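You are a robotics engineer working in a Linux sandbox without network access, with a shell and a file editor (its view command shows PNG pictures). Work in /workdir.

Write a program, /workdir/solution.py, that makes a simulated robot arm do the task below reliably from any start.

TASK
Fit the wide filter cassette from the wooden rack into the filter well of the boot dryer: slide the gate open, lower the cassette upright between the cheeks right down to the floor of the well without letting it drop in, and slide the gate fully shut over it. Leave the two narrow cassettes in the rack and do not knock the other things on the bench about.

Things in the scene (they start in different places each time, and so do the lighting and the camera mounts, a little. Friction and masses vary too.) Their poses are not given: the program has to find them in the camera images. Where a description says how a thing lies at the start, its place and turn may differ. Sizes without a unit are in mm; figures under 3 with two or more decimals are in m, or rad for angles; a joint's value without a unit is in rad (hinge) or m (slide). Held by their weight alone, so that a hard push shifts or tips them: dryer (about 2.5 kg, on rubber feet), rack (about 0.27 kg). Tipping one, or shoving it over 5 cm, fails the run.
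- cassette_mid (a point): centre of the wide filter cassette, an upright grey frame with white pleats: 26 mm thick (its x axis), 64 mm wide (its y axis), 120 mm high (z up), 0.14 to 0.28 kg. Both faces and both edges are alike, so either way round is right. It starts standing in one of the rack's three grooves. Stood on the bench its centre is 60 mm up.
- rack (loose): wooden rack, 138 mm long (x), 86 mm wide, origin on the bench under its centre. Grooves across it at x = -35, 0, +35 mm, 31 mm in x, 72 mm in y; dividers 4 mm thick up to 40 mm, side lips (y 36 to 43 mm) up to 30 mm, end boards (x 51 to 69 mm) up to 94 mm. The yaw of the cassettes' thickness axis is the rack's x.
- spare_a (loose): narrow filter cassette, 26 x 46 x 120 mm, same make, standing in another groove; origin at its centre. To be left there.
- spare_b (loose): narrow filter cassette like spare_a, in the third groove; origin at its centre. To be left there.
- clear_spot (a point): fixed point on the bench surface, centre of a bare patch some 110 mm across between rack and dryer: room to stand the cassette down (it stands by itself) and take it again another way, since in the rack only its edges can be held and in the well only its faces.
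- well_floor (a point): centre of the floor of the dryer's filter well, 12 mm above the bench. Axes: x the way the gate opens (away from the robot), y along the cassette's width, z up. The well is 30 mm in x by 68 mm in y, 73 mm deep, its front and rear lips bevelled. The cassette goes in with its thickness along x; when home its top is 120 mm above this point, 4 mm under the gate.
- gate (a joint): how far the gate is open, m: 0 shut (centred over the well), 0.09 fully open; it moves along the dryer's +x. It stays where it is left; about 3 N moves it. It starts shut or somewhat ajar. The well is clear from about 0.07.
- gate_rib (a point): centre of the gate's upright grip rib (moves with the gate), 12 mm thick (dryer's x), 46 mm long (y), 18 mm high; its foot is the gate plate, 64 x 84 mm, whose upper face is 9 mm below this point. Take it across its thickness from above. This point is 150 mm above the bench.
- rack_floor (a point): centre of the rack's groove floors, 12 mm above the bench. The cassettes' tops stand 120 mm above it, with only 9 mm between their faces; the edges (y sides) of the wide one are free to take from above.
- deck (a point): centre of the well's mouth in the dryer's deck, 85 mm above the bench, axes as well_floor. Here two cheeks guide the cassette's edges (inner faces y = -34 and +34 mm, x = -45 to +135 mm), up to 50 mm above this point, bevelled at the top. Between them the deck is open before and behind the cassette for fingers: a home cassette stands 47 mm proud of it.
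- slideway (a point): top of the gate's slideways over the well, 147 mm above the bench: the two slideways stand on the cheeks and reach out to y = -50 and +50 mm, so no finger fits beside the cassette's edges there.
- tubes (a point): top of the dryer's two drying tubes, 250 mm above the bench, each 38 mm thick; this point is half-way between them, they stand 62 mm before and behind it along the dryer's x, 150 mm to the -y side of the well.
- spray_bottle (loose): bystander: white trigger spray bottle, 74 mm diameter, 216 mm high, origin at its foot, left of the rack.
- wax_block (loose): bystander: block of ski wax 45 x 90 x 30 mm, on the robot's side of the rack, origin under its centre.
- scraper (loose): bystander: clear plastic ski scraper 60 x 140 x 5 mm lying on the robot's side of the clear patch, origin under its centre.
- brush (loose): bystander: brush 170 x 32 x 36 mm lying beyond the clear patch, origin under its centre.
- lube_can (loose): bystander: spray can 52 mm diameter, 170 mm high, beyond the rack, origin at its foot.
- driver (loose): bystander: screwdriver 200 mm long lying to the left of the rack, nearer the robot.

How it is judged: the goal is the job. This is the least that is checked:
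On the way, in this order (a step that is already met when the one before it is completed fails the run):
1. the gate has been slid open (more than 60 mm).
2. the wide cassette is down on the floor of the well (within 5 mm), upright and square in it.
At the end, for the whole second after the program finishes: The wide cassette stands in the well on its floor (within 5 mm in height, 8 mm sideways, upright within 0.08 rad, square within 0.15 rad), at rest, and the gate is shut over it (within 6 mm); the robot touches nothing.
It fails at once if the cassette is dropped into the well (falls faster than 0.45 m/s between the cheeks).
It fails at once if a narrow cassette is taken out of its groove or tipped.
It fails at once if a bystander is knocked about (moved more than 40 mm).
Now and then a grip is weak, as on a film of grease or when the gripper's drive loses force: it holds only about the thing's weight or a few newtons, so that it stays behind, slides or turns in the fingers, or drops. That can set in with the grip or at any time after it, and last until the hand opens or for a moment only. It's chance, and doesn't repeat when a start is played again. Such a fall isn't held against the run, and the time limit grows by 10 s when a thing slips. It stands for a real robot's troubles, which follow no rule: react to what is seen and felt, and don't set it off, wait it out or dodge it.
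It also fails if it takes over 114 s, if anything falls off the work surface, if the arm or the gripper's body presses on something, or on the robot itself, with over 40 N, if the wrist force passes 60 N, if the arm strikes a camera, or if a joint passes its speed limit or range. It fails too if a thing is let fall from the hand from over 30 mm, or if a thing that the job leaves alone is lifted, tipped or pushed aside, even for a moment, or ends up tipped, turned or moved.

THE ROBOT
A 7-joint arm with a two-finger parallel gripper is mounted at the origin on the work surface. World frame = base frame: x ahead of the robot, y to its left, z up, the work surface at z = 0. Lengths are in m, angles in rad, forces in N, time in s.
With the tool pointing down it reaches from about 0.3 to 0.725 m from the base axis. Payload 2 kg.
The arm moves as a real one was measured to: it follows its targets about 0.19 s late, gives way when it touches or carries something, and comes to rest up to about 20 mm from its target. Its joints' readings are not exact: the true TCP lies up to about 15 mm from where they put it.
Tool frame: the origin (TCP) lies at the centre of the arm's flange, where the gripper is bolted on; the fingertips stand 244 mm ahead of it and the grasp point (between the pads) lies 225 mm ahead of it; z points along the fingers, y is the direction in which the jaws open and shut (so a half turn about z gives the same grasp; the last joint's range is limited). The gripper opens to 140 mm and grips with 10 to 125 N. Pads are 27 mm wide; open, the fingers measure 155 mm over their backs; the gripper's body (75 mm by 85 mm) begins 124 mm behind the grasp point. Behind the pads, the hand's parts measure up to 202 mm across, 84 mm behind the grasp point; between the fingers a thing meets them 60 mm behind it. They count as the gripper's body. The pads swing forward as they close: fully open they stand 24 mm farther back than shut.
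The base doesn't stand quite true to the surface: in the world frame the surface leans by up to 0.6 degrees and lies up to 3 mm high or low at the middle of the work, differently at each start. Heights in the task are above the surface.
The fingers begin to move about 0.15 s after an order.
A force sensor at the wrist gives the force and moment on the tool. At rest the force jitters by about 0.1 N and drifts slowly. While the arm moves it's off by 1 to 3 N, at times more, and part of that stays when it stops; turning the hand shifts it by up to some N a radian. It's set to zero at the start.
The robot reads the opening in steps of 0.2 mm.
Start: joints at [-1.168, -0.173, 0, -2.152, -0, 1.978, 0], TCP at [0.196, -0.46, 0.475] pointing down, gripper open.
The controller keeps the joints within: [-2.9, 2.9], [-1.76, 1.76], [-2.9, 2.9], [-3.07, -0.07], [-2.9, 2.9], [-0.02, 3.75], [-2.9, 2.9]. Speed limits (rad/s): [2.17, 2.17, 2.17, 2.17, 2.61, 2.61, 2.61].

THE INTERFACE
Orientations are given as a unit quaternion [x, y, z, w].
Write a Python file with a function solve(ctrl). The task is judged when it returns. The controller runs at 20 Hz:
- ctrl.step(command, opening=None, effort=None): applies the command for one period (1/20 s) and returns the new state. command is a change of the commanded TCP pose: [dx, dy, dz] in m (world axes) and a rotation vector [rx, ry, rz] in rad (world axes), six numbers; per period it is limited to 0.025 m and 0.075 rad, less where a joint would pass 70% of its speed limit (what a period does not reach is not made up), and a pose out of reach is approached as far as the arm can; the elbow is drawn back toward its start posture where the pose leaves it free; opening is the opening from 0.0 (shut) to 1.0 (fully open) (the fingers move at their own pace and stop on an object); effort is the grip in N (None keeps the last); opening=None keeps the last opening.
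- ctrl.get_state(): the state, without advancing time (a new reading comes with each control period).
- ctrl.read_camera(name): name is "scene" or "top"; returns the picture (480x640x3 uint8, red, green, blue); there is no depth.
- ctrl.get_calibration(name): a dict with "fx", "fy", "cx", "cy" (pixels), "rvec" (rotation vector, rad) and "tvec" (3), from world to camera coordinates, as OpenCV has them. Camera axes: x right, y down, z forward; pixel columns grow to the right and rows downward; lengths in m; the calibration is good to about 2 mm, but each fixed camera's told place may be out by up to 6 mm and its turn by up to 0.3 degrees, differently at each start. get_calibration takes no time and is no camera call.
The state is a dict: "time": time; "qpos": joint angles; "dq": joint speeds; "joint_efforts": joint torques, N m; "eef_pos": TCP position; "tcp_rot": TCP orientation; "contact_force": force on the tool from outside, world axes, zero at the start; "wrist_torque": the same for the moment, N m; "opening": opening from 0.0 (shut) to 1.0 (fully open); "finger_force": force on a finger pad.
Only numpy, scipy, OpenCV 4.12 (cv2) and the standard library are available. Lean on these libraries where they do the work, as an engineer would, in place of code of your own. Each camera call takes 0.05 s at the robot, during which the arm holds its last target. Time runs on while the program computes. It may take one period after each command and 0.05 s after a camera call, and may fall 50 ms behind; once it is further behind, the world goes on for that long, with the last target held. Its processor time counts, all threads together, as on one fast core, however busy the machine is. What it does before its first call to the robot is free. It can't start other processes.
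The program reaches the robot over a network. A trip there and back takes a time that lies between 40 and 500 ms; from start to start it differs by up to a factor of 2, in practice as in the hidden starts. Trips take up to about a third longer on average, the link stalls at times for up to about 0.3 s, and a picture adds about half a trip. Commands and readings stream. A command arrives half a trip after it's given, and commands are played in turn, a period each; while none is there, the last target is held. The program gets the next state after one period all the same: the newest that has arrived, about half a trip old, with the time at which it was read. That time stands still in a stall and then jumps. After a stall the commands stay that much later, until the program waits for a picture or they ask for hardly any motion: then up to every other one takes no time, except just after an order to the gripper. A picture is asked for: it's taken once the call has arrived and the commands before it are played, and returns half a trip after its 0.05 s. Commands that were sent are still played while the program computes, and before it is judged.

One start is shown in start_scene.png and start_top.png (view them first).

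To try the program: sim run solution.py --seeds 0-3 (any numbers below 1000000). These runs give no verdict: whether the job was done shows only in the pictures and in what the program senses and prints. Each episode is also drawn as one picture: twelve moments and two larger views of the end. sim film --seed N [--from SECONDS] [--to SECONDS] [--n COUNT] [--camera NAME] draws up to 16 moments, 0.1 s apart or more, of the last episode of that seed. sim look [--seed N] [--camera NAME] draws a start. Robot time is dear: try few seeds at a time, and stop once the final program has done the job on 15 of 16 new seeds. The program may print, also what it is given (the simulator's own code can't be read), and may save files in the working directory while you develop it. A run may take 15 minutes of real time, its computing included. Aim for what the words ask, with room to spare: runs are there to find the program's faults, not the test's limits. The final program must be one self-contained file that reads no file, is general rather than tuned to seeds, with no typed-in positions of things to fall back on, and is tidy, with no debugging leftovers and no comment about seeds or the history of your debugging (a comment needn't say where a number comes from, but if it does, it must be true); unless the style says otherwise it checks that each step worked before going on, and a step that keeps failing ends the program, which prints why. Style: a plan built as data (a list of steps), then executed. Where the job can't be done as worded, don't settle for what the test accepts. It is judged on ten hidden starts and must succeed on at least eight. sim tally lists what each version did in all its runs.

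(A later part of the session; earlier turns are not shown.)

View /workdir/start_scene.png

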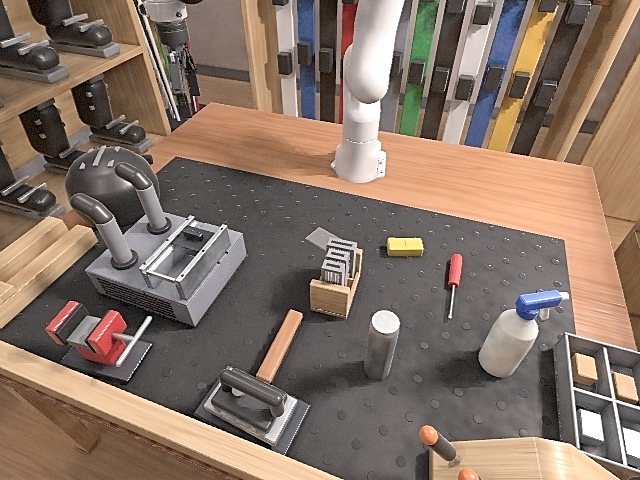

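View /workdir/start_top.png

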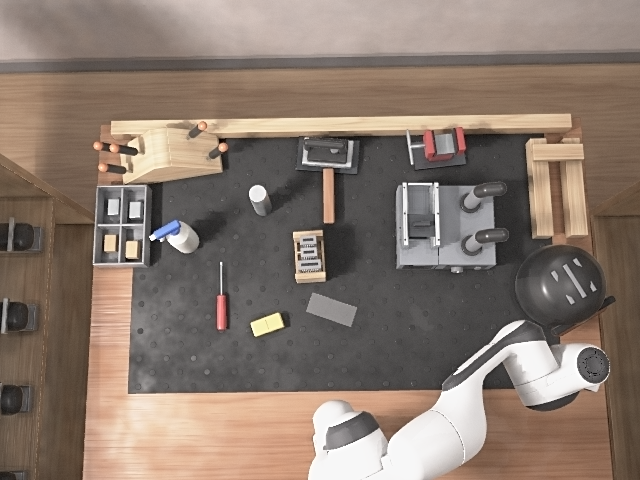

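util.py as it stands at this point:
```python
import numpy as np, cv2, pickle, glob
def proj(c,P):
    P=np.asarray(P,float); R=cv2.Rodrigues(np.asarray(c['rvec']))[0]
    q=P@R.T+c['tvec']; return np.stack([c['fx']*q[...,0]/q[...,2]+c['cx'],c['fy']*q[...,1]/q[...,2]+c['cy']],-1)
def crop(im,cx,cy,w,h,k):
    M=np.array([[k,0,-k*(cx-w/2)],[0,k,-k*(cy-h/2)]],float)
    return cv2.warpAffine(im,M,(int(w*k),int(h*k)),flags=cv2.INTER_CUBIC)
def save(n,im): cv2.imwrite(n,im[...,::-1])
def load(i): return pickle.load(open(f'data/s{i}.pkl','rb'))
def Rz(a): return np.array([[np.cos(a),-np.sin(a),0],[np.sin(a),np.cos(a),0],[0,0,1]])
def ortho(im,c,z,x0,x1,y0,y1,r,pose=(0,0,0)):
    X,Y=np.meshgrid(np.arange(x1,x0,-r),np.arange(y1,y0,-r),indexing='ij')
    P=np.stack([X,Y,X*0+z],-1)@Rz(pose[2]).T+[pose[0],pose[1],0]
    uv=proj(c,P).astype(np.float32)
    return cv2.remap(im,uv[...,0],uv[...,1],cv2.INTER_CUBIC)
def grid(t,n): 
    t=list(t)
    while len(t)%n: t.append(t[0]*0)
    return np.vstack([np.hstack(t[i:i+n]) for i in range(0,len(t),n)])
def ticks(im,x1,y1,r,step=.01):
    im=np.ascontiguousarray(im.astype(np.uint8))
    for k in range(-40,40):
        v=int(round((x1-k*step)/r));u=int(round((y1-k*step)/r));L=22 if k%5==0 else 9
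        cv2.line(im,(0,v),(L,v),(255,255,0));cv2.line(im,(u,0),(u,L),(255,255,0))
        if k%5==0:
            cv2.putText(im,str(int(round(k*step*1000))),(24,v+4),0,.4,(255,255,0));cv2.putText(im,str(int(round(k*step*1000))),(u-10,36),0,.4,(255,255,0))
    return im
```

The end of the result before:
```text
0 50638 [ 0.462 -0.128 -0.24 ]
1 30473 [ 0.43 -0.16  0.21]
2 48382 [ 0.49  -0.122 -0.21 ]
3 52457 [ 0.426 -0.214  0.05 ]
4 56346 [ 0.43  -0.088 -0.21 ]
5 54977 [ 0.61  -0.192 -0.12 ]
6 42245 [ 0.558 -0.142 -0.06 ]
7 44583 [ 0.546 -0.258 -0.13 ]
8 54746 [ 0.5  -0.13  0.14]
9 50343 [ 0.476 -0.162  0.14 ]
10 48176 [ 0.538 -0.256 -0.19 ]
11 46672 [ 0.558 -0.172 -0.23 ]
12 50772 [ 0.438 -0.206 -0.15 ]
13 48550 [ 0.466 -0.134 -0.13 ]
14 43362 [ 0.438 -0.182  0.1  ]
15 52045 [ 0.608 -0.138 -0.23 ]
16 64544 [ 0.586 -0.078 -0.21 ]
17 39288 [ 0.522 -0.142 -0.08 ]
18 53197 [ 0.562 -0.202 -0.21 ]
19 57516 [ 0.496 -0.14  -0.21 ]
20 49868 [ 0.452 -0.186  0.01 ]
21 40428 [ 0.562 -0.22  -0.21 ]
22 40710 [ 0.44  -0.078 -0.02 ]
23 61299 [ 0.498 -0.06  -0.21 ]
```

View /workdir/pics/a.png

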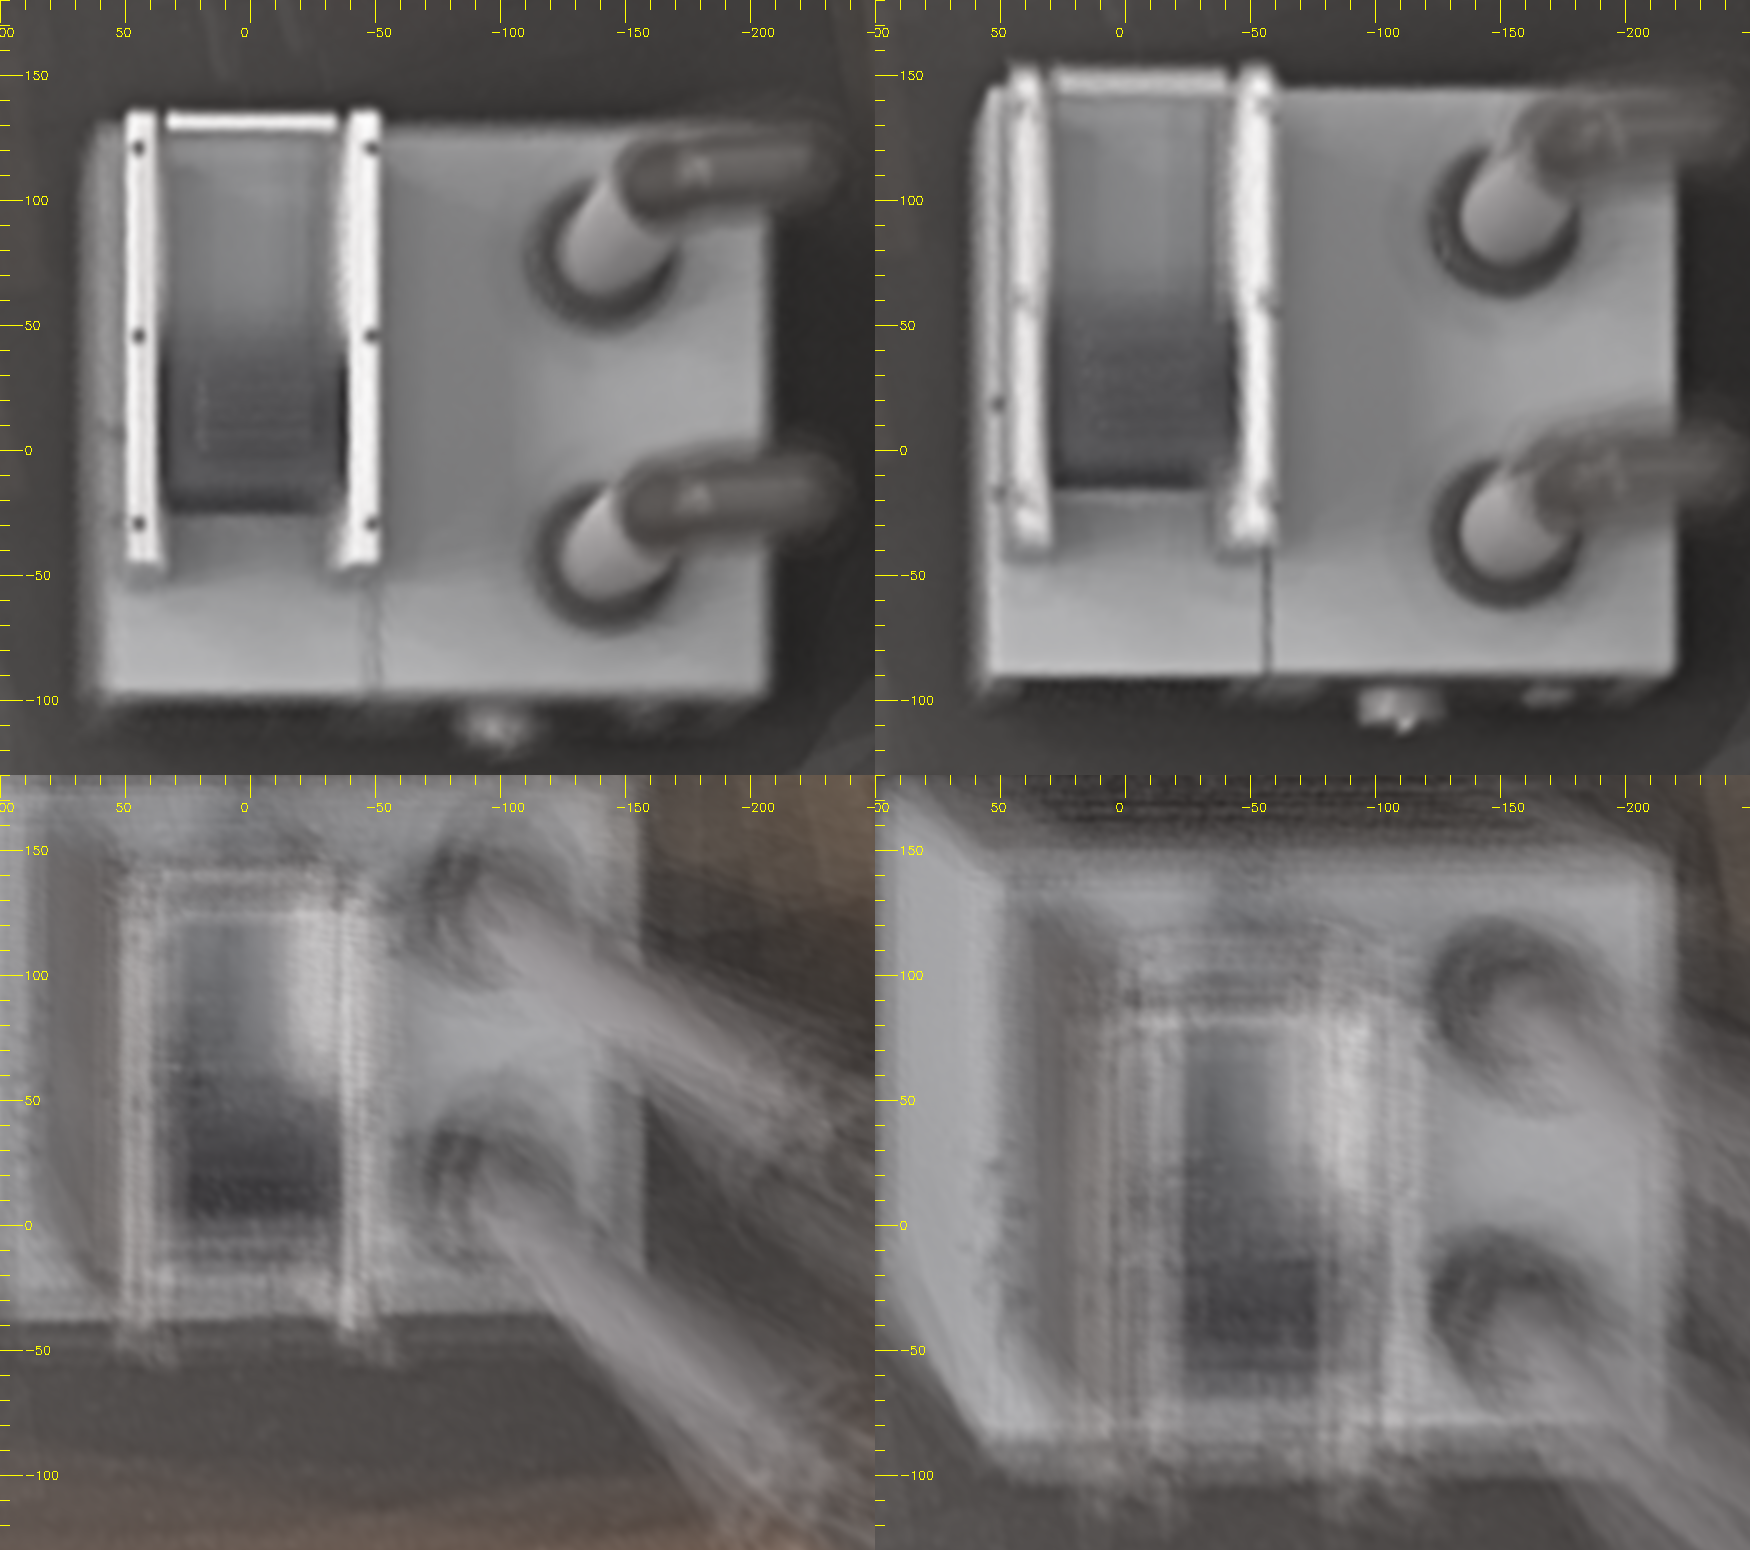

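```bash
cd /workdir; cat > exp1.py <<'E'
import numpy as np, pickle
from scipy.spatial.transform import Rotation as Ro
def solve(ctrl):
    s=ctrl.get_state(); cmd=np.r_[s['eef_pos'],-1.168]; log=[];pics=[]
    n=[0]
    def step(d,op=None,ef=None):
        nonlocal s
        cmd[:]+=d; s=ctrl.step([d[0],d[1],d[2],0,0,d[3]],op,ef); log.append((cmd.copy(),s,op)); 
    def move(t,T):
        a=cmd.copy();N=int(T*20)
        for k in range(1,N+1):
            u=k/N;u=u*u*(3-2*u);step(a+(np.array(t)-a)*u-cmd)
    def wait(T,op=None,ef=None):
        for k in range(int(T*20)): step(np.zeros(4),op,ef)
    def pic(): pics.append((s,ctrl.read_camera('scene'),ctrl.read_camera('top')))
    move([.25,-.40,.55,-1.168],.8)
    move([.48,.08,.55,-1.57],2.2);wait(1)
    move([.48,.08,.40,-1.57],1.2);wait(1);pic()
    wait(1.5,0.0,20);pic()
    move([.48,.08,.40,0],1.8);wait(1);pic()
    for d in([.002,0,0],[.002,0,0],[.002,0,0],[-.006,0,0],[0,.002,0],[0,.002,0],[0,.002,0],[0,-.006,0]):
        step(np.r_[d,0]);wait(.6)
    move([.48,.08,.285,0],1.2);wait(.7)
    f0=s['contact_force'][2]
    while s['contact_force'][2]-f0<8 and cmd[2]>.2: step(np.array([0,0,-.00075,0]))
    wait(1);pic()
    move(cmd+[0,0,.12,0],1.2);wait(1.5,.6,60)
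    pickle.dump((log,pics,ctrl.get_calibration('scene'),ctrl.get_calibration('top')),open('data/exp1.pkl','wb'))
E
sim run exp1.py --seeds 0; python3 - <<'E'
from util import *
from scipy.spatial.transform import Rotation as Ro
log,pics,cs,ct=pickle.load(open('data/exp1.pkl','rb'))
np.set_printoptions(precision=1,suppress=True,linewidth=200)
for k,(c,s,op) in enumerate(log):
    if k%3: continue
    R=Ro.from_quat(s['tcp_rot']).as_matrix()
    print(k,f"{s['time']:.2f}",c[:3]*1e3,(s['eef_pos']-c[:3])*1e3,'tilt',R[:2,2]*1e3,'yaw %.1f'%(1e3*(np.arctan2(R[1,0],R[0,0])-c[3])),s['contact_force'],'%.1f %.1f'%(s['opening']*140,s['finger_force']))
save('pics/a.png',grid([crop(p[1],270,170,240,300,2) for p in pics]+[crop(p[2],320,280,240,300,2) for p in pics],4))
E
```

View /workdir/pics/a.png

```text
seed 0: ran (27.66 s)
  peaks (forces smoothed over 0.04 s; joint_speed as a share of its limit): {'wrist_N': 6.57, 'joint_speed': 0.49}
seed 0 drawn, picture: /workdir/pics/film_25_0.png
1 run
0 0.00 [ 196.7 -459.5  474.1] [-0.6 -0.7 -0.9] tilt [-1.4  3.3] yaw -0.0 [0. 0. 0.] 140.0 0.0
3 0.12 [ 204.5 -450.8  485.3] [ -8.4  -9.4 -12. ] tilt [-1.4  3.3] yaw 0.0 [ 0.1 -0.1  0.1] 140.0 0.0
6 0.26 [ 218.  -435.7  504.5] [-21.9 -24.5 -31.2] tilt [-1.4  3.3] yaw 0.0 [-0.1  0.1  0.1] 140.0 0.0
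9 0.42 [ 232.9 -419.   525.7] [-34.3 -39.7 -51.5] tilt [-1.1  1.7] yaw 5.8 [-1.2 -0.9 -0.8] 140.0 0.0
12 0.58 [ 245.  -405.6  542.9] [-34.7 -43.2 -57.7] tilt [-3.3 -0. ] yaw 17.0 [-1.7 -0.3 -1.8] 140.0 0.0
15 0.71 [ 250. -400.  550.] [-26.7 -35.7 -48. ] tilt [-3.9 -1.7] yaw 20.1 [-1.1 -0.5 -0.3] 140.0 0.0
18 0.88 [ 253.1 -393.6  550. ] [-13.2 -22.6 -22.8] tilt [-2.3 -8. ] yaw 28.1 [0.1 0.5 0.2] 140.0 0.0
21 1.02 [ 261.7 -375.7  550. ] [-13.7 -28.9  -8.2] tilt [ -1.  -14.2] yaw 44.4 [0.8 0.8 0.7] 140.0 0.0
24 1.15 [ 274.9 -348.   550. ] [-25.  -52.4  -4.3] tilt [ -0.4 -14.9] yaw 64.7 [-0.3 -0.  -0. ] 140.0 0.0
27 1.30 [ 292.  -312.4  550. ] [-36.8 -83.   -4.1] tilt [-0.4 -7.3] yaw 82.5 [-1.6 -1.1  0. ] 140.0 0.0
30 1.48 [ 312.  -270.7  550. ] [ -39.5 -102.8   -4. ] tilt [-0.3  1.5] yaw 94.8 [-0.5 -0.9  0. ] 140.0 0.0
33 1.60 [ 334.  -224.7  550. ] [ -46.7 -124.6   -3.3] tilt [-0.7  4. ] yaw 115.8 [-0.1  0.1 -0.2] 140.0 0.0
36 1.77 [ 357.2 -176.4  550. ] [ -47.5 -129.8   -1.6] tilt [-0.1  5.3] yaw 124.4 [-0.4  0.3 -0.7] 140.0 0.0
39 1.90 [ 380.6 -127.4  550. ] [ -51.7 -138.1   -0.6] tilt [0.8 4.9] yaw 135.0 [ 0.3 -0.7 -0. ] 140.0 0.0
42 2.07 [403.5 -79.6 550. ] [ -49.6 -130.4   -0.2] tilt [1.7 2.4] yaw 132.9 [ 0.2 -0.8 -0.6] 140.0 0.0
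45 2.22 [425.  -34.9 550. ] [ -48.8 -123.7   -0.4] tilt [ 3.1 -1.5] yaw 130.2 [-0.8 -0.8 -0.1] 140.0 0.0
48 2.35 [444.1   5.  550. ] [ -50.2 -118.2   -2.6] tilt [ 1.2 -3.9] yaw 126.8 [ 0.7 -0.1 -0.5] 140.0 0.0
51 2.48 [460.   38.2 550. ] [ -52.  -107.8   -5.3] tilt [-3.6 -9.1] yaw 117.6 [ 0.2 -0.3 -1. ] 140.0 0.0
54 2.65 [471.8  62.8 550. ] [-48.3 -82.4  -4.3] tilt [ -3.7 -21.5] yaw 95.8 [ 0.8  0.1 -0.2] 140.0 0.0
57 2.83 [478.6  77.1 550. ] [-38.3 -52.9  -2.9] tilt [ -2.2 -20. ] yaw 69.4 [0.5 0.6 0.2] 140.0 0.0
60 2.98 [480.  80. 550.] [-26.3 -27.6  -2.9] tilt [-1.3 -6.6] yaw 45.1 [ 1.1  0.5 -0.2] 140.0 0.0
63 3.12 [480.  80. 550.] [-16.4 -10.4  -3.2] tilt [-3.9 -0.7] yaw 28.4 [ 1.2  0.2 -0.4] 140.0 0.0
66 3.27 [480.  80. 550.] [-9.2 -0.8 -4.1] tilt [-8.5  1.4] yaw 20.7 [1.1 0.5 0.1] 140.0 0.0
69 3.43 [480.  80. 550.] [-6.7 -0.2 -4.4] tilt [-11.6   3.9] yaw 18.2 [ 0.5 -0.2 -0.2] 140.0 0.0
72 3.58 [480.  80. 550.] [-6.2 -1.6 -4. ] tilt [-12.4   5.5] yaw 16.8 [ 0.5 -0.3 -0. ] 140.0 0.0
75 3.73 [480.  80. 550.] [-6.3 -1.9 -3.7] tilt [-12.8   6.1] yaw 16.6 [ 0.2 -0.3 -0.3] 140.0 0.0
78 3.86 [480.  80. 550.] [-6.4 -1.6 -3.5] tilt [-12.9   6.2] yaw 16.8 [ 0.4 -0.3 -0.1] 140.0 0.0
81 4.03 [480.  80. 547.] [-6.5 -1.5 -0.5] tilt [-13.1   6.6] yaw 17.1 [ 0.4 -0.1 -0.2] 140.0 0.0
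84 4.18 [480.   80.  533.2] [-6.4 -1.5 13.3] tilt [-13.4   7.2] yaw 17.2 [ 0.4 -0.2 -0.3] 140.0 0.0
87 4.30 [480.   80.  511.1] [-6.2 -1.6 35.2] tilt [-13.4   7.7] yaw 17.3 [ 0.5 -0.2 -0.1] 140.0 0.0
90 4.48 [480.   80.  484.4] [-3.5 -1.1 57.5] tilt [-10.7  10.2] yaw 17.6 [0.6 0.1 1. ] 140.0 0.0
93 4.62 [480.   80.  456.4] [-1.2 -1.  71.5] tilt [-10.3  12.2] yaw 17.5 [ 0.5 -0.5  0.8] 140.0 0.0
96 4.75 [480.   80.  430.8] [ 0.4 -1.  75.1] tilt [-12.5  13.2] yaw 17.3 [ 0.7 -1.   0.7] 140.0 0.0
99 4.92 [480.   80.  411.1] [ 1.2 -1.  61.1] tilt [-15.7  13.6] yaw 17.1 [1.  0.  0.2] 140.0 0.0
102 5.08 [480.   80.  400.8] [ 0.9 -1.1 43.6] tilt [-17.3  13.4] yaw 16.8 [ 0.8 -0.9 -0.9] 140.0 0.0
105 5.23 [480.  80. 400.] [ 0.3 -1.2 19.6] tilt [-18.9  13.2] yaw 16.5 [ 1.1 -0.7 -0.6] 140.0 0.0
108 5.37 [480.  80. 400.] [-0.1 -1.3  5.3] tilt [-20.6  13.3] yaw 16.4 [ 0.7 -0.2 -0.6] 140.0 0.0
111 5.53 [480.  80. 400.] [-0.2 -1.3 -1.3] tilt [-22.2  13.8] yaw 16.3 [ 0.9 -0.5 -0.7] 140.0 0.0
114 5.65 [480.  80. 400.] [-0.1 -1.3 -1.1] tilt [-20.8  14. ] yaw 16.3 [ 0.5 -0.3  0.1] 140.0 0.0
117 5.82 [480.  80. 400.] [-0.2 -1.1 -0.7] tilt [-19.9  14. ] yaw 16.4 [ 1.  -0.2 -0.2] 140.0 0.0
120 5.98 [480.  80. 400.] [-0.2 -1.1 -0.4] tilt [-19.4  13.9] yaw 16.4 [ 0.7 -0.4 -0.1] 140.0 0.0
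123 6.12 [480.  80. 400.] [-0.2 -1.1 -0.2] tilt [-19.   13.9] yaw 16.4 [ 0.8 -0.2 -0.4] 140.0 0.0
126 6.86 [480.  80. 400.] [-0.3 -1.   0.2] tilt [-18.2  14. ] yaw 16.3 [ 0.6 -0.2 -0.3] 140.0 0.0
129 7.03 [480.  80. 400.] [-0.3 -1.1  0.3] tilt [-18.2  14. ] yaw 16.4 [ 1.  -0.4 -0.3] 140.0 0.0
132 7.20 [480.  80. 400.] [-0.3 -1.1  0.4] tilt [-18.   13.8] yaw 16.4 [ 0.9  0.  -0.7] 109.4 0.0
135 7.35 [480.  80. 400.] [-0.3 -1.2  0.5] tilt [-17.8  13.7] yaw 16.3 [ 1.1  0.1 -0.3] 71.8 0.0
138 7.50 [480.  80. 400.] [-0.4 -1.1  0.6] tilt [-17.6  13.6] yaw 16.3 [ 1.  -0.3 -0.3] 34.4 0.0
141 7.62 [480.  80. 400.] [-0.4 -1.1  0.7] tilt [-17.4  13.6] yaw 16.3 [ 1.  -0.1 -0.6] 3.0 0.0
144 7.77 [480.  80. 400.] [-0.4 -1.1  0.8] tilt [-17.2  13.6] yaw 16.3 [ 1.2 -0.1 -0.4] 0.0 0.0
147 7.94 [480.  80. 400.] [-0.4 -1.1  0.9] tilt [-17.   13.6] yaw 16.3 [ 1.2  0.  -0.3] 0.0 0.0
150 8.08 [480.  80. 400.] [-0.4 -1.1  1. ] tilt [-16.9  13.5] yaw 16.3 [ 1.3 -0.  -0.4] 0.0 0.0
153 8.24 [480.  80. 400.] [-0.5 -1.1  1.1] tilt [-16.8  13.5] yaw 16.3 [ 1.1 -0.1 -0.1] 0.0 0.0
156 8.97 [480.  80. 400.] [-0.5 -1.1  1.2] tilt [-16.6  13.7] yaw -14.6 [ 1.1 -0.3 -0.3] 0.0 0.0
159 9.10 [480.  80. 400.] [-0.5 -1.1  1.2] tilt [-16.6  13.6] yaw -100.0 [ 1.   0.  -0.2] 0.0 0.0
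162 9.28 [480.  80. 400.] [-0.6 -0.5  1.2] tilt [-16.2  10.2] yaw -224.3 [ 1.  -0.2  0.2] 0.0 0.0
165 9.43 [480.  80. 400.] [-0.9  1.2  1.2] tilt [-15.8   6.7] yaw -335.5 [ 0.4 -0.  -0. ] 0.0 0.0
168 9.57 [480.  80. 400.] [-1.   1.5  1.2] tilt [-15.7   6.6] yaw -419.7 [ 0.4 -0.1 -0.2] 0.0 0.0
171 9.72 [480.  80. 400.] [-0.9  1.   1.3] tilt [-15.8   7.1] yaw -470.6 [ 0.  -0.2 -0.6] 0.0 0.0
174 9.88 [480.  80. 400.] [-0.8  0.6  1.3] tilt [-15.8   7.7] yaw -496.8 [-0.6  0.1  0. ] 0.0 0.0
177 9.99 [480.  80. 400.] [-0.8  0.6  1.4] tilt [-15.8   7.9] yaw -540.4 [-1.3  0.7 -0.5] 0.0 0.0
180 10.16 [480.  80. 400.] [-0.8  0.6  1.4] tilt [-15.8   8.5] yaw -494.8 [-1.4  0.6 -0.5] 0.0 0.0
183 10.33 [480.  80. 400.] [-0.8  0.6  1.5] tilt [-15.6   8.9] yaw -409.6 [-1.5 -0.2 -0.3] 0.0 0.0
186 10.45 [480.  80. 400.] [-0.8  0.6  1.5] tilt [-15.5   9.3] yaw -360.7 [-2.2  0.3 -0.5] 0.0 0.0
189 10.61 [480.  80. 400.] [-0.8  0.6  1.5] tilt [-15.5   9.7] yaw -233.2 [-2.2 -1.  -0. ] 0.0 0.0
192 10.78 [480.  80. 400.] [-0.8  0.7  1.5] tilt [-15.5  10. ] yaw -109.7 [-3.1 -1.   0.3] 0.0 0.0
195 10.93 [480.  80. 400.] [-0.8  0.8  1.5] tilt [-15.6  10. ] yaw -47.0 [-2.7 -1.  -0.5] 0.0 0.0
198 11.07 [480.  80. 400.] [-0.9  1.   1.5] tilt [-15.5   9.6] yaw -29.7 [-2.9 -0.9 -0.5] 0.0 0.0
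201 11.21 [480.  80. 400.] [-0.9  1.1  1.5] tilt [-15.5   9.4] yaw -25.1 [-2.9 -0.9 -0.5] 0.0 0.0
204 11.38 [480.  80. 400.] [-0.9  1.1  1.5] tilt [-15.5   9.4] yaw -23.6 [-3.1 -1.2 -0.6] 0.0 0.0
207 11.53 [480.  80. 400.] [-0.9  1.1  1.5] tilt [-15.5   9.4] yaw -23.3 [-3.  -1.1 -0.4] 0.0 0.0
210 12.26 [482.  80. 400.] [-2.9  1.1  1.5] tilt [-15.5   9.4] yaw -23.1 [-2.8 -1.  -0.4] 0.0 0.0
213 12.38 [482.  80. 400.] [-2.9  1.1  1.5] tilt [-15.5   9.4] yaw -23.1 [-3.  -0.9 -0.7] 0.0 0.0
216 12.55 [482.  80. 400.] [-2.7  1.1  1.3] tilt [-14.8   9.5] yaw -22.9 [-2.8 -0.9 -0.1] 0.0 0.0
219 12.70 [482.  80. 400.] [-2.5  1.1  0.8] tilt [-14.9   9.5] yaw -22.8 [-2.7 -0.9 -0.4] 0.0 0.0
222 12.85 [482.  80. 400.] [-2.4  1.1  0.5] tilt [-15.1   9.4] yaw -22.7 [-2.8 -0.8 -0.2] 0.0 0.0
225 13.00 [484.  80. 400.] [-4.4  1.1  0.5] tilt [-15.1   9.4] yaw -22.7 [-2.6 -0.9 -0.3] 0.0 0.0
228 13.14 [484.  80. 400.] [-4.3  1.2  0.5] tilt [-14.8   9.5] yaw -22.6 [-2.6 -1.  -0. ] 0.0 0.0
231 13.29 [484.  80. 400.] [-4.1  1.2  0.1] tilt [-14.2   9.6] yaw -22.4 [-2.9 -1.  -0.2] 0.0 0.0
234 13.45 [484.  80. 400.] [-4.   1.2 -0.2] tilt [-14.4   9.5] yaw -22.3 [-3.2 -0.9 -0. ] 0.0 0.0
237 13.61 [486.  80. 400.] [-5.9  1.2 -0.3] tilt [-14.4   9.5] yaw -22.3 [-3.  -0.8  0. ] 0.0 0.0
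240 13.73 [486.  80. 400.] [-5.9  1.2 -0.3] tilt [-14.4   9.5] yaw -22.3 [-2.9 -0.9  0. ] 0.0 0.0
243 13.90 [486.  80. 400.] [-5.8  1.2 -0.4] tilt [-13.6   9.6] yaw -22.1 [-3.3 -0.9  0.2] 0.0 0.0
246 14.03 [486.  80. 400.] [-5.6  1.3 -0.8] tilt [-13.6   9.6] yaw -22.0 [-3.2 -0.6  0.1] 0.0 0.0
249 14.21 [480.  80. 400.] [ 0.5  1.3 -1.1] tilt [-13.8   9.6] yaw -21.9 [-3.2 -0.8  0.2] 0.0 0.0
252 14.35 [480.  80. 400.] [ 0.5  1.3 -1.1] tilt [-13.8   9.6] yaw -21.9 [-3.2 -0.8  0.2] 0.0 0.0
255 14.50 [480.  80. 400.] [ 0.5  1.3 -1.1] tilt [-13.8   9.6] yaw -21.9 [-3.2 -0.7  0.1] 0.0 0.0
258 14.63 [480.  80. 400.] [ 0.5  1.3 -1.1] tilt [-13.8   9.6] yaw -21.9 [-3.3 -1.   0.1] 0.0 0.0
261 14.81 [480.  80. 400.] [ 0.5  1.3 -1.1] tilt [-13.8   9.6] yaw -21.9 [-3.  -0.7  0.1] 0.0 0.0
264 14.94 [480.  82. 400.] [ 0.5 -0.7 -1.1] tilt [-13.8   9.6] yaw -21.9 [-3.3 -1.   0.1] 0.0 0.0
267 15.09 [480.  82. 400.] [ 0.5 -0.7 -1.1] tilt [-13.8   9.6] yaw -21.9 [-3.3 -0.8  0.2] 0.0 0.0
270 15.23 [480.  82. 400.] [ 0.5 -0.7 -1.1] tilt [-13.8   9.6] yaw -21.8 [-3.1 -1.1  0.1] 0.0 0.0
273 15.41 [480.  82. 400.] [ 0.5 -0.6 -1.1] tilt [-13.8   9.6] yaw -21.7 [-3.1 -0.9  0.2] 0.0 0.0
276 15.54 [480.  84. 400.] [ 0.5 -2.6 -1.1] tilt [-13.8   9.6] yaw -21.7 [-3.2 -0.8  0.1] 0.0 0.0
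279 15.71 [480.  84. 400.] [ 0.5 -2.6 -1.1] tilt [-13.8   9.6] yaw -21.7 [-3.1 -0.7  0.1] 0.0 0.0
282 15.84 [480.  84. 400.] [ 0.4 -2.1 -1.1] tilt [-13.8   9.6] yaw -20.5 [-3.3 -0.8 -0.1] 0.0 0.0
285 15.96 [480.  84. 400.] [ 0.3 -1.3 -1.1] tilt [-13.8   9.6] yaw -19.0 [-3.2 -0.6 -0.1] 0.0 0.0
288 16.15 [480.  86. 400.] [ 0.2 -3.  -1.1] tilt [-13.8   9.6] yaw -18.4 [-3.1 -0.8 -0.1] 0.0 0.0
291 16.31 [480.  86. 400.] [ 0.2 -3.  -1.1] tilt [-13.8   9.6] yaw -18.4 [-3.2 -0.9  0.1] 0.0 0.0
294 16.40 [480.  86. 400.] [ 0.2 -3.  -1.1] tilt [-13.8   9.6] yaw -18.3 [-3.3 -0.9 -0.1] 0.0 0.0
297 16.58 [480.  86. 400.] [ 0.  -2.  -1.1] tilt [-13.8   9.5] yaw -16.1 [-2.8 -0.7 -0. ] 0.0 0.0
300 16.74 [480.  86. 400.] [-0.1 -1.6 -1.1] tilt [-13.8   9.5] yaw -15.3 [-2.9 -0.8 -0.1] 0.0 0.0
303 16.91 [480.  80. 400.] [-0.1  4.5 -1.1] tilt [-13.8   9.5] yaw -15.2 [-2.8 -0.7 -0.1] 0.0 0.0
306 17.05 [480.  80. 400.] [-0.   4.4 -1.1] tilt [-13.8   9.5] yaw -15.3 [-2.9 -0.7 -0.2] 0.0 0.0
309 17.18 [480.  80. 400.] [ 0.   4.1 -1.1] tilt [-13.9   9.6] yaw -16.0 [-3.  -0.8 -0.2] 0.0 0.0
312 17.32 [480.  80. 400.] [ 0.1  3.9 -1.1] tilt [-13.9   9.7] yaw -16.5 [-2.9 -0.8 -0.4] 0.0 0.0
315 17.48 [480.   80.  397.7] [0.  3.9 1.2] tilt [-13.9   9.7] yaw -16.4 [-3.  -0.8 -0.4] 0.0 0.0
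318 17.65 [480.   80.  387.1] [ 0.   3.9 11.8] tilt [-13.8   9.7] yaw -16.5 [-3.  -1.  -0.4] 0.0 0.0
321 17.78 [480.   80.  370.2] [-0.   3.9 28.6] tilt [-14.1   9.6] yaw -16.5 [-2.9 -0.8  0.1] 0.0 0.0
324 17.96 [480.   80.  349.7] [-0.8  3.7 43.8] tilt [-11.9   9.9] yaw -16.7 [-2.9 -0.6  1.3] 0.0 0.0
327 18.09 [480.   80.  328.3] [-1.3  3.5 53.1] tilt [-10.4   9.8] yaw -17.0 [-3.3 -1.1  1.1] 0.0 0.0
330 18.25 [480.   80.  308.6] [-1.6  3.4 51.9] tilt [-11.6   9.1] yaw -17.7 [-3.5 -1.5 -0.2] 0.0 0.0
333 18.38 [480.   80.  293.5] [-1.5  3.3 49.8] tilt [-12.6   8.4] yaw -18.1 [-2.5 -0.5  1. ] 0.0 0.0
336 18.54 [480.   80.  285.6] [-1.5  3.2 34.8] tilt [-13.1   7.7] yaw -18.7 [-3.1 -0.7  0.5] 0.0 0.0
339 18.71 [480.  80. 285.] [-1.4  3.1 16. ] tilt [-15.4   6.7] yaw -19.2 [-2.8 -0.8 -0.3] 0.0 0.0
342 18.86 [480.  80. 285.] [-1.   3.1  4.8] tilt [-16.4   6.2] yaw -19.5 [-2.6 -0.6 -0.4] 0.0 0.0
345 19.00 [480.  80. 285.] [-0.6  3.2  0. ] tilt [-17.4   5.8] yaw -19.5 [-2.8 -1.5 -0.5] 0.0 0.0
348 19.15 [480.  80. 285.] [-0.4  3.2 -0.4] tilt [-16.8   5.9] yaw -19.5 [-2.4 -1.1  0. ] 0.0 0.0
351 19.26 [480.  80. 285.] [-0.4  3.2 -0.3] tilt [-16.4   6. ] yaw -19.6 [-2.7 -0.9 -0.1] 0.0 0.0
354 19.45 [480.   80.  282.8] [-0.4  3.2  1.9] tilt [-16.3   6. ] yaw -19.6 [-2.8 -1.   0. ] 0.0 0.0
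357 19.57 [480.   80.  280.5] [-0.4  3.2  4.2] tilt [-16.2   6. ] yaw -19.6 [-2.5 -0.9 -0.1] 0.0 0.0
360 19.76 [480.   80.  278.3] [-0.3  3.2  6.4] tilt [-15.    6.2] yaw -19.6 [-2.7 -0.9  0.1] 0.0 0.0
363 19.90 [480.  80. 276.] [-0.3  3.2  7.6] tilt [-14.3   6.3] yaw -19.6 [-3.  -0.9  0.2] 0.0 0.0
366 20.06 [480.   80.  273.8] [-0.4  3.2  7.7] tilt [-14.3   6.2] yaw -19.6 [-2.6 -0.8  0.1] 0.0 0.0
369 20.20 [480.   80.  271.5] [-0.5  3.2  7.7] tilt [-14.5   6.1] yaw -19.7 [-2.7 -0.9  0.3] 0.0 0.0
372 20.33 [480.   80.  269.3] [-0.4  3.2  7.8] tilt [-14.6   6. ] yaw -19.8 [-2.7 -1.   0.1] 0.0 0.0
375 20.51 [480.  80. 267.] [-0.4  3.2  7.4] tilt [-14.6   5.9] yaw -19.8 [-2.5 -1.  -0.2] 0.0 0.0
378 20.65 [480.   80.  264.8] [-0.4  3.2  7.6] tilt [-14.6   5.9] yaw -19.9 [-2.3 -1.  -0.1] 0.0 0.0
381 20.81 [480.   80.  262.5] [-0.3  3.1  7.5] tilt [-14.5   5.8] yaw -19.9 [-3.1 -0.9  0.2] 0.0 0.0
384 20.95 [480.   80.  260.3] [-0.3  3.1  7.6] tilt [-14.5   5.7] yaw -19.9 [-2.9 -0.8  0. ] 0.0 0.0
387 21.10 [480.  80. 258.] [-0.3  3.1  7.6] tilt [-14.5   5.6] yaw -20.0 [-2.8 -0.8  0.3] 0.0 0.0
390 21.24 [480.   80.  255.8] [-0.3  3.1  7.7] tilt [-14.5   5.6] yaw -20.0 [-2.8 -1.   0.5] 0.0 0.0
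393 21.40 [480.   80.  253.5] [-0.3  3.1  7.6] tilt [-14.5   5.5] yaw -20.1 [-2.7 -0.5  0.4] 0.0 0.0
396 21.56 [480.   80.  251.3] [-0.3  3.1  7.5] tilt [-14.5   5.4] yaw -20.1 [-2.8 -0.6 -0.3] 0.0 0.0
399 21.70 [480.  80. 249.] [-0.3  3.1  7.6] tilt [-14.4   5.3] yaw -20.2 [-2.9 -0.9 -0.2] 0.0 0.0
402 21.85 [480.   80.  246.8] [-0.2  3.1  7.6] tilt [-14.4   5.3] yaw -20.2 [-2.3 -0.7  0.4] 0.0 0.0
405 21.99 [480.  80. 246.] [-0.2  3.1  7.6] tilt [-14.2   5.3] yaw -20.2 [-5.1 -1.3  6. ] 0.0 2.9
408 22.15 [480.  80. 246.] [-0.2  3.1  7.6] tilt [-14.3   5.3] yaw -20.2 [-5.2 -1.   6. ] 0.0 2.9
411 22.15 [480.  80. 246.] [-0.2  3.1  7.6] tilt [-14.3   5.3] yaw -20.2 [-5.2 -1.   6. ] 0.0 2.9
414 22.46 [480.  80. 246.] [-0.2  3.1  7.6] tilt [-14.3   5.3] yaw -20.3 [-4.9 -1.   6.2] 0.0 3.1
417 22.59 [480.  80. 246.] [-0.2  3.1  7.6] tilt [-14.3   5.3] yaw -20.2 [-4.8 -1.1  6.5] 0.0 3.1
420 22.72 [480.  80. 246.] [-0.2  3.1  7.6] tilt [-14.3   5.3] yaw -20.2 [-4.9 -1.2  6.4] 0.0 3.1
423 22.86 [480.  80. 246.] [-0.2  3.1  7.6] tilt [-14.3   5.3] yaw -20.2 [-4.8 -1.1  6.2] 0.0 3.1
426 23.65 [480.   80.  251.2] [-0.2  3.1  2.4] tilt [-14.3   5.3] yaw -20.2 [-5.  -1.3  6.3] 0.0 3.1
429 23.76 [480.   80.  264.8] [ -0.2   3.1 -11.1] tilt [-14.3   5.3] yaw -20.3 [-4.8 -1.2  6.2] 0.0 3.1
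432 23.95 [480.  80. 284.] [ -0.2   3.1 -30.3] tilt [-14.1   5.3] yaw -20.2 [-4.5 -1.   4. ] 0.0 1.9
435 24.06 [480.  80. 306.] [ -0.2   3.1 -52.1] tilt [-13.6   5.4] yaw -20.3 [-3.  -0.9 -0.7] 0.0 0.0
438 24.06 [480.  80. 328.] [ -0.2   3.1 -74.1] tilt [-13.6   5.4] yaw -20.3 [-3.  -0.9 -0.7] 0.0 0.0
441 24.40 [480.   80.  347.3] [  1.5   3.5 -68.9] tilt [5.7 9.3] yaw -19.9 [-2.8 -0.9  0.7] 0.0 0.0
444 24.50 [480.   80.  360.8] [  1.1   3.4 -76.1] tilt [ 9.4 10.1] yaw -19.8 [-3.  -1.1 -0.3] 0.0 0.0
447 24.69 [480.  80. 366.] [  0.8   3.5 -66.6] tilt [2.7 9.5] yaw -19.4 [-3.4 -0.5 -1. ] 0.0 0.0
450 24.84 [480.  80. 366.] [  1.9   3.8 -45.6] tilt [ 3.  10.2] yaw -18.9 [-1.9 -0.9 -0.5] 0.0 0.0
453 24.98 [480.  80. 366.] [  1.8   3.8 -25.6] tilt [ 6.4 11.4] yaw -18.4 [-2.8 -1.3  0.4] 0.0 0.0
456 25.16 [480.  80. 366.] [ 0.6  3.7 -9.5] tilt [10.1 12.5] yaw -18.0 [-2.8 -1.3  0.7] 0.0 0.0
459 25.27 [480.  80. 366.] [-0.1  3.6 -6.1] tilt [11.1 12.7] yaw -18.0 [-3.  -1.   0.4] 10.0 0.0
462 25.45 [480.  80. 366.] [-0.3  3.6 -6. ] tilt [ 9.5 12.5] yaw -18.0 [-2.7 -0.9 -0. ] 53.6 0.0
465 25.60 [480.  80. 366.] [-0.3  3.6 -6.1] tilt [ 9.3 12.4] yaw -18.0 [-2.7 -1.1 -0.1] 83.9 0.0
468 25.74 [480.  80. 366.] [-0.3  3.6 -6.1] tilt [ 9.2 12.4] yaw -17.9 [-2.6 -0.9  0. ] 83.9 0.0
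471 25.78 [480.  80. 366.] [-0.3  3.6 -6.1] tilt [ 9.2 12.4] yaw -17.9 [-2.6 -0.8  0. ] 83.9 0.0
474 26.05 [480.  80. 366.] [-0.3  3.6 -6.1] tilt [ 9.2 12.4] yaw -17.9 [-2.7 -0.9  0.1] 83.9 0.0
477 26.21 [480.  80. 366.] [-0.3  3.5 -6.1] tilt [ 9.2 12.4] yaw -18.0 [-2.7 -1.  -0. ] 83.9 0.0
```

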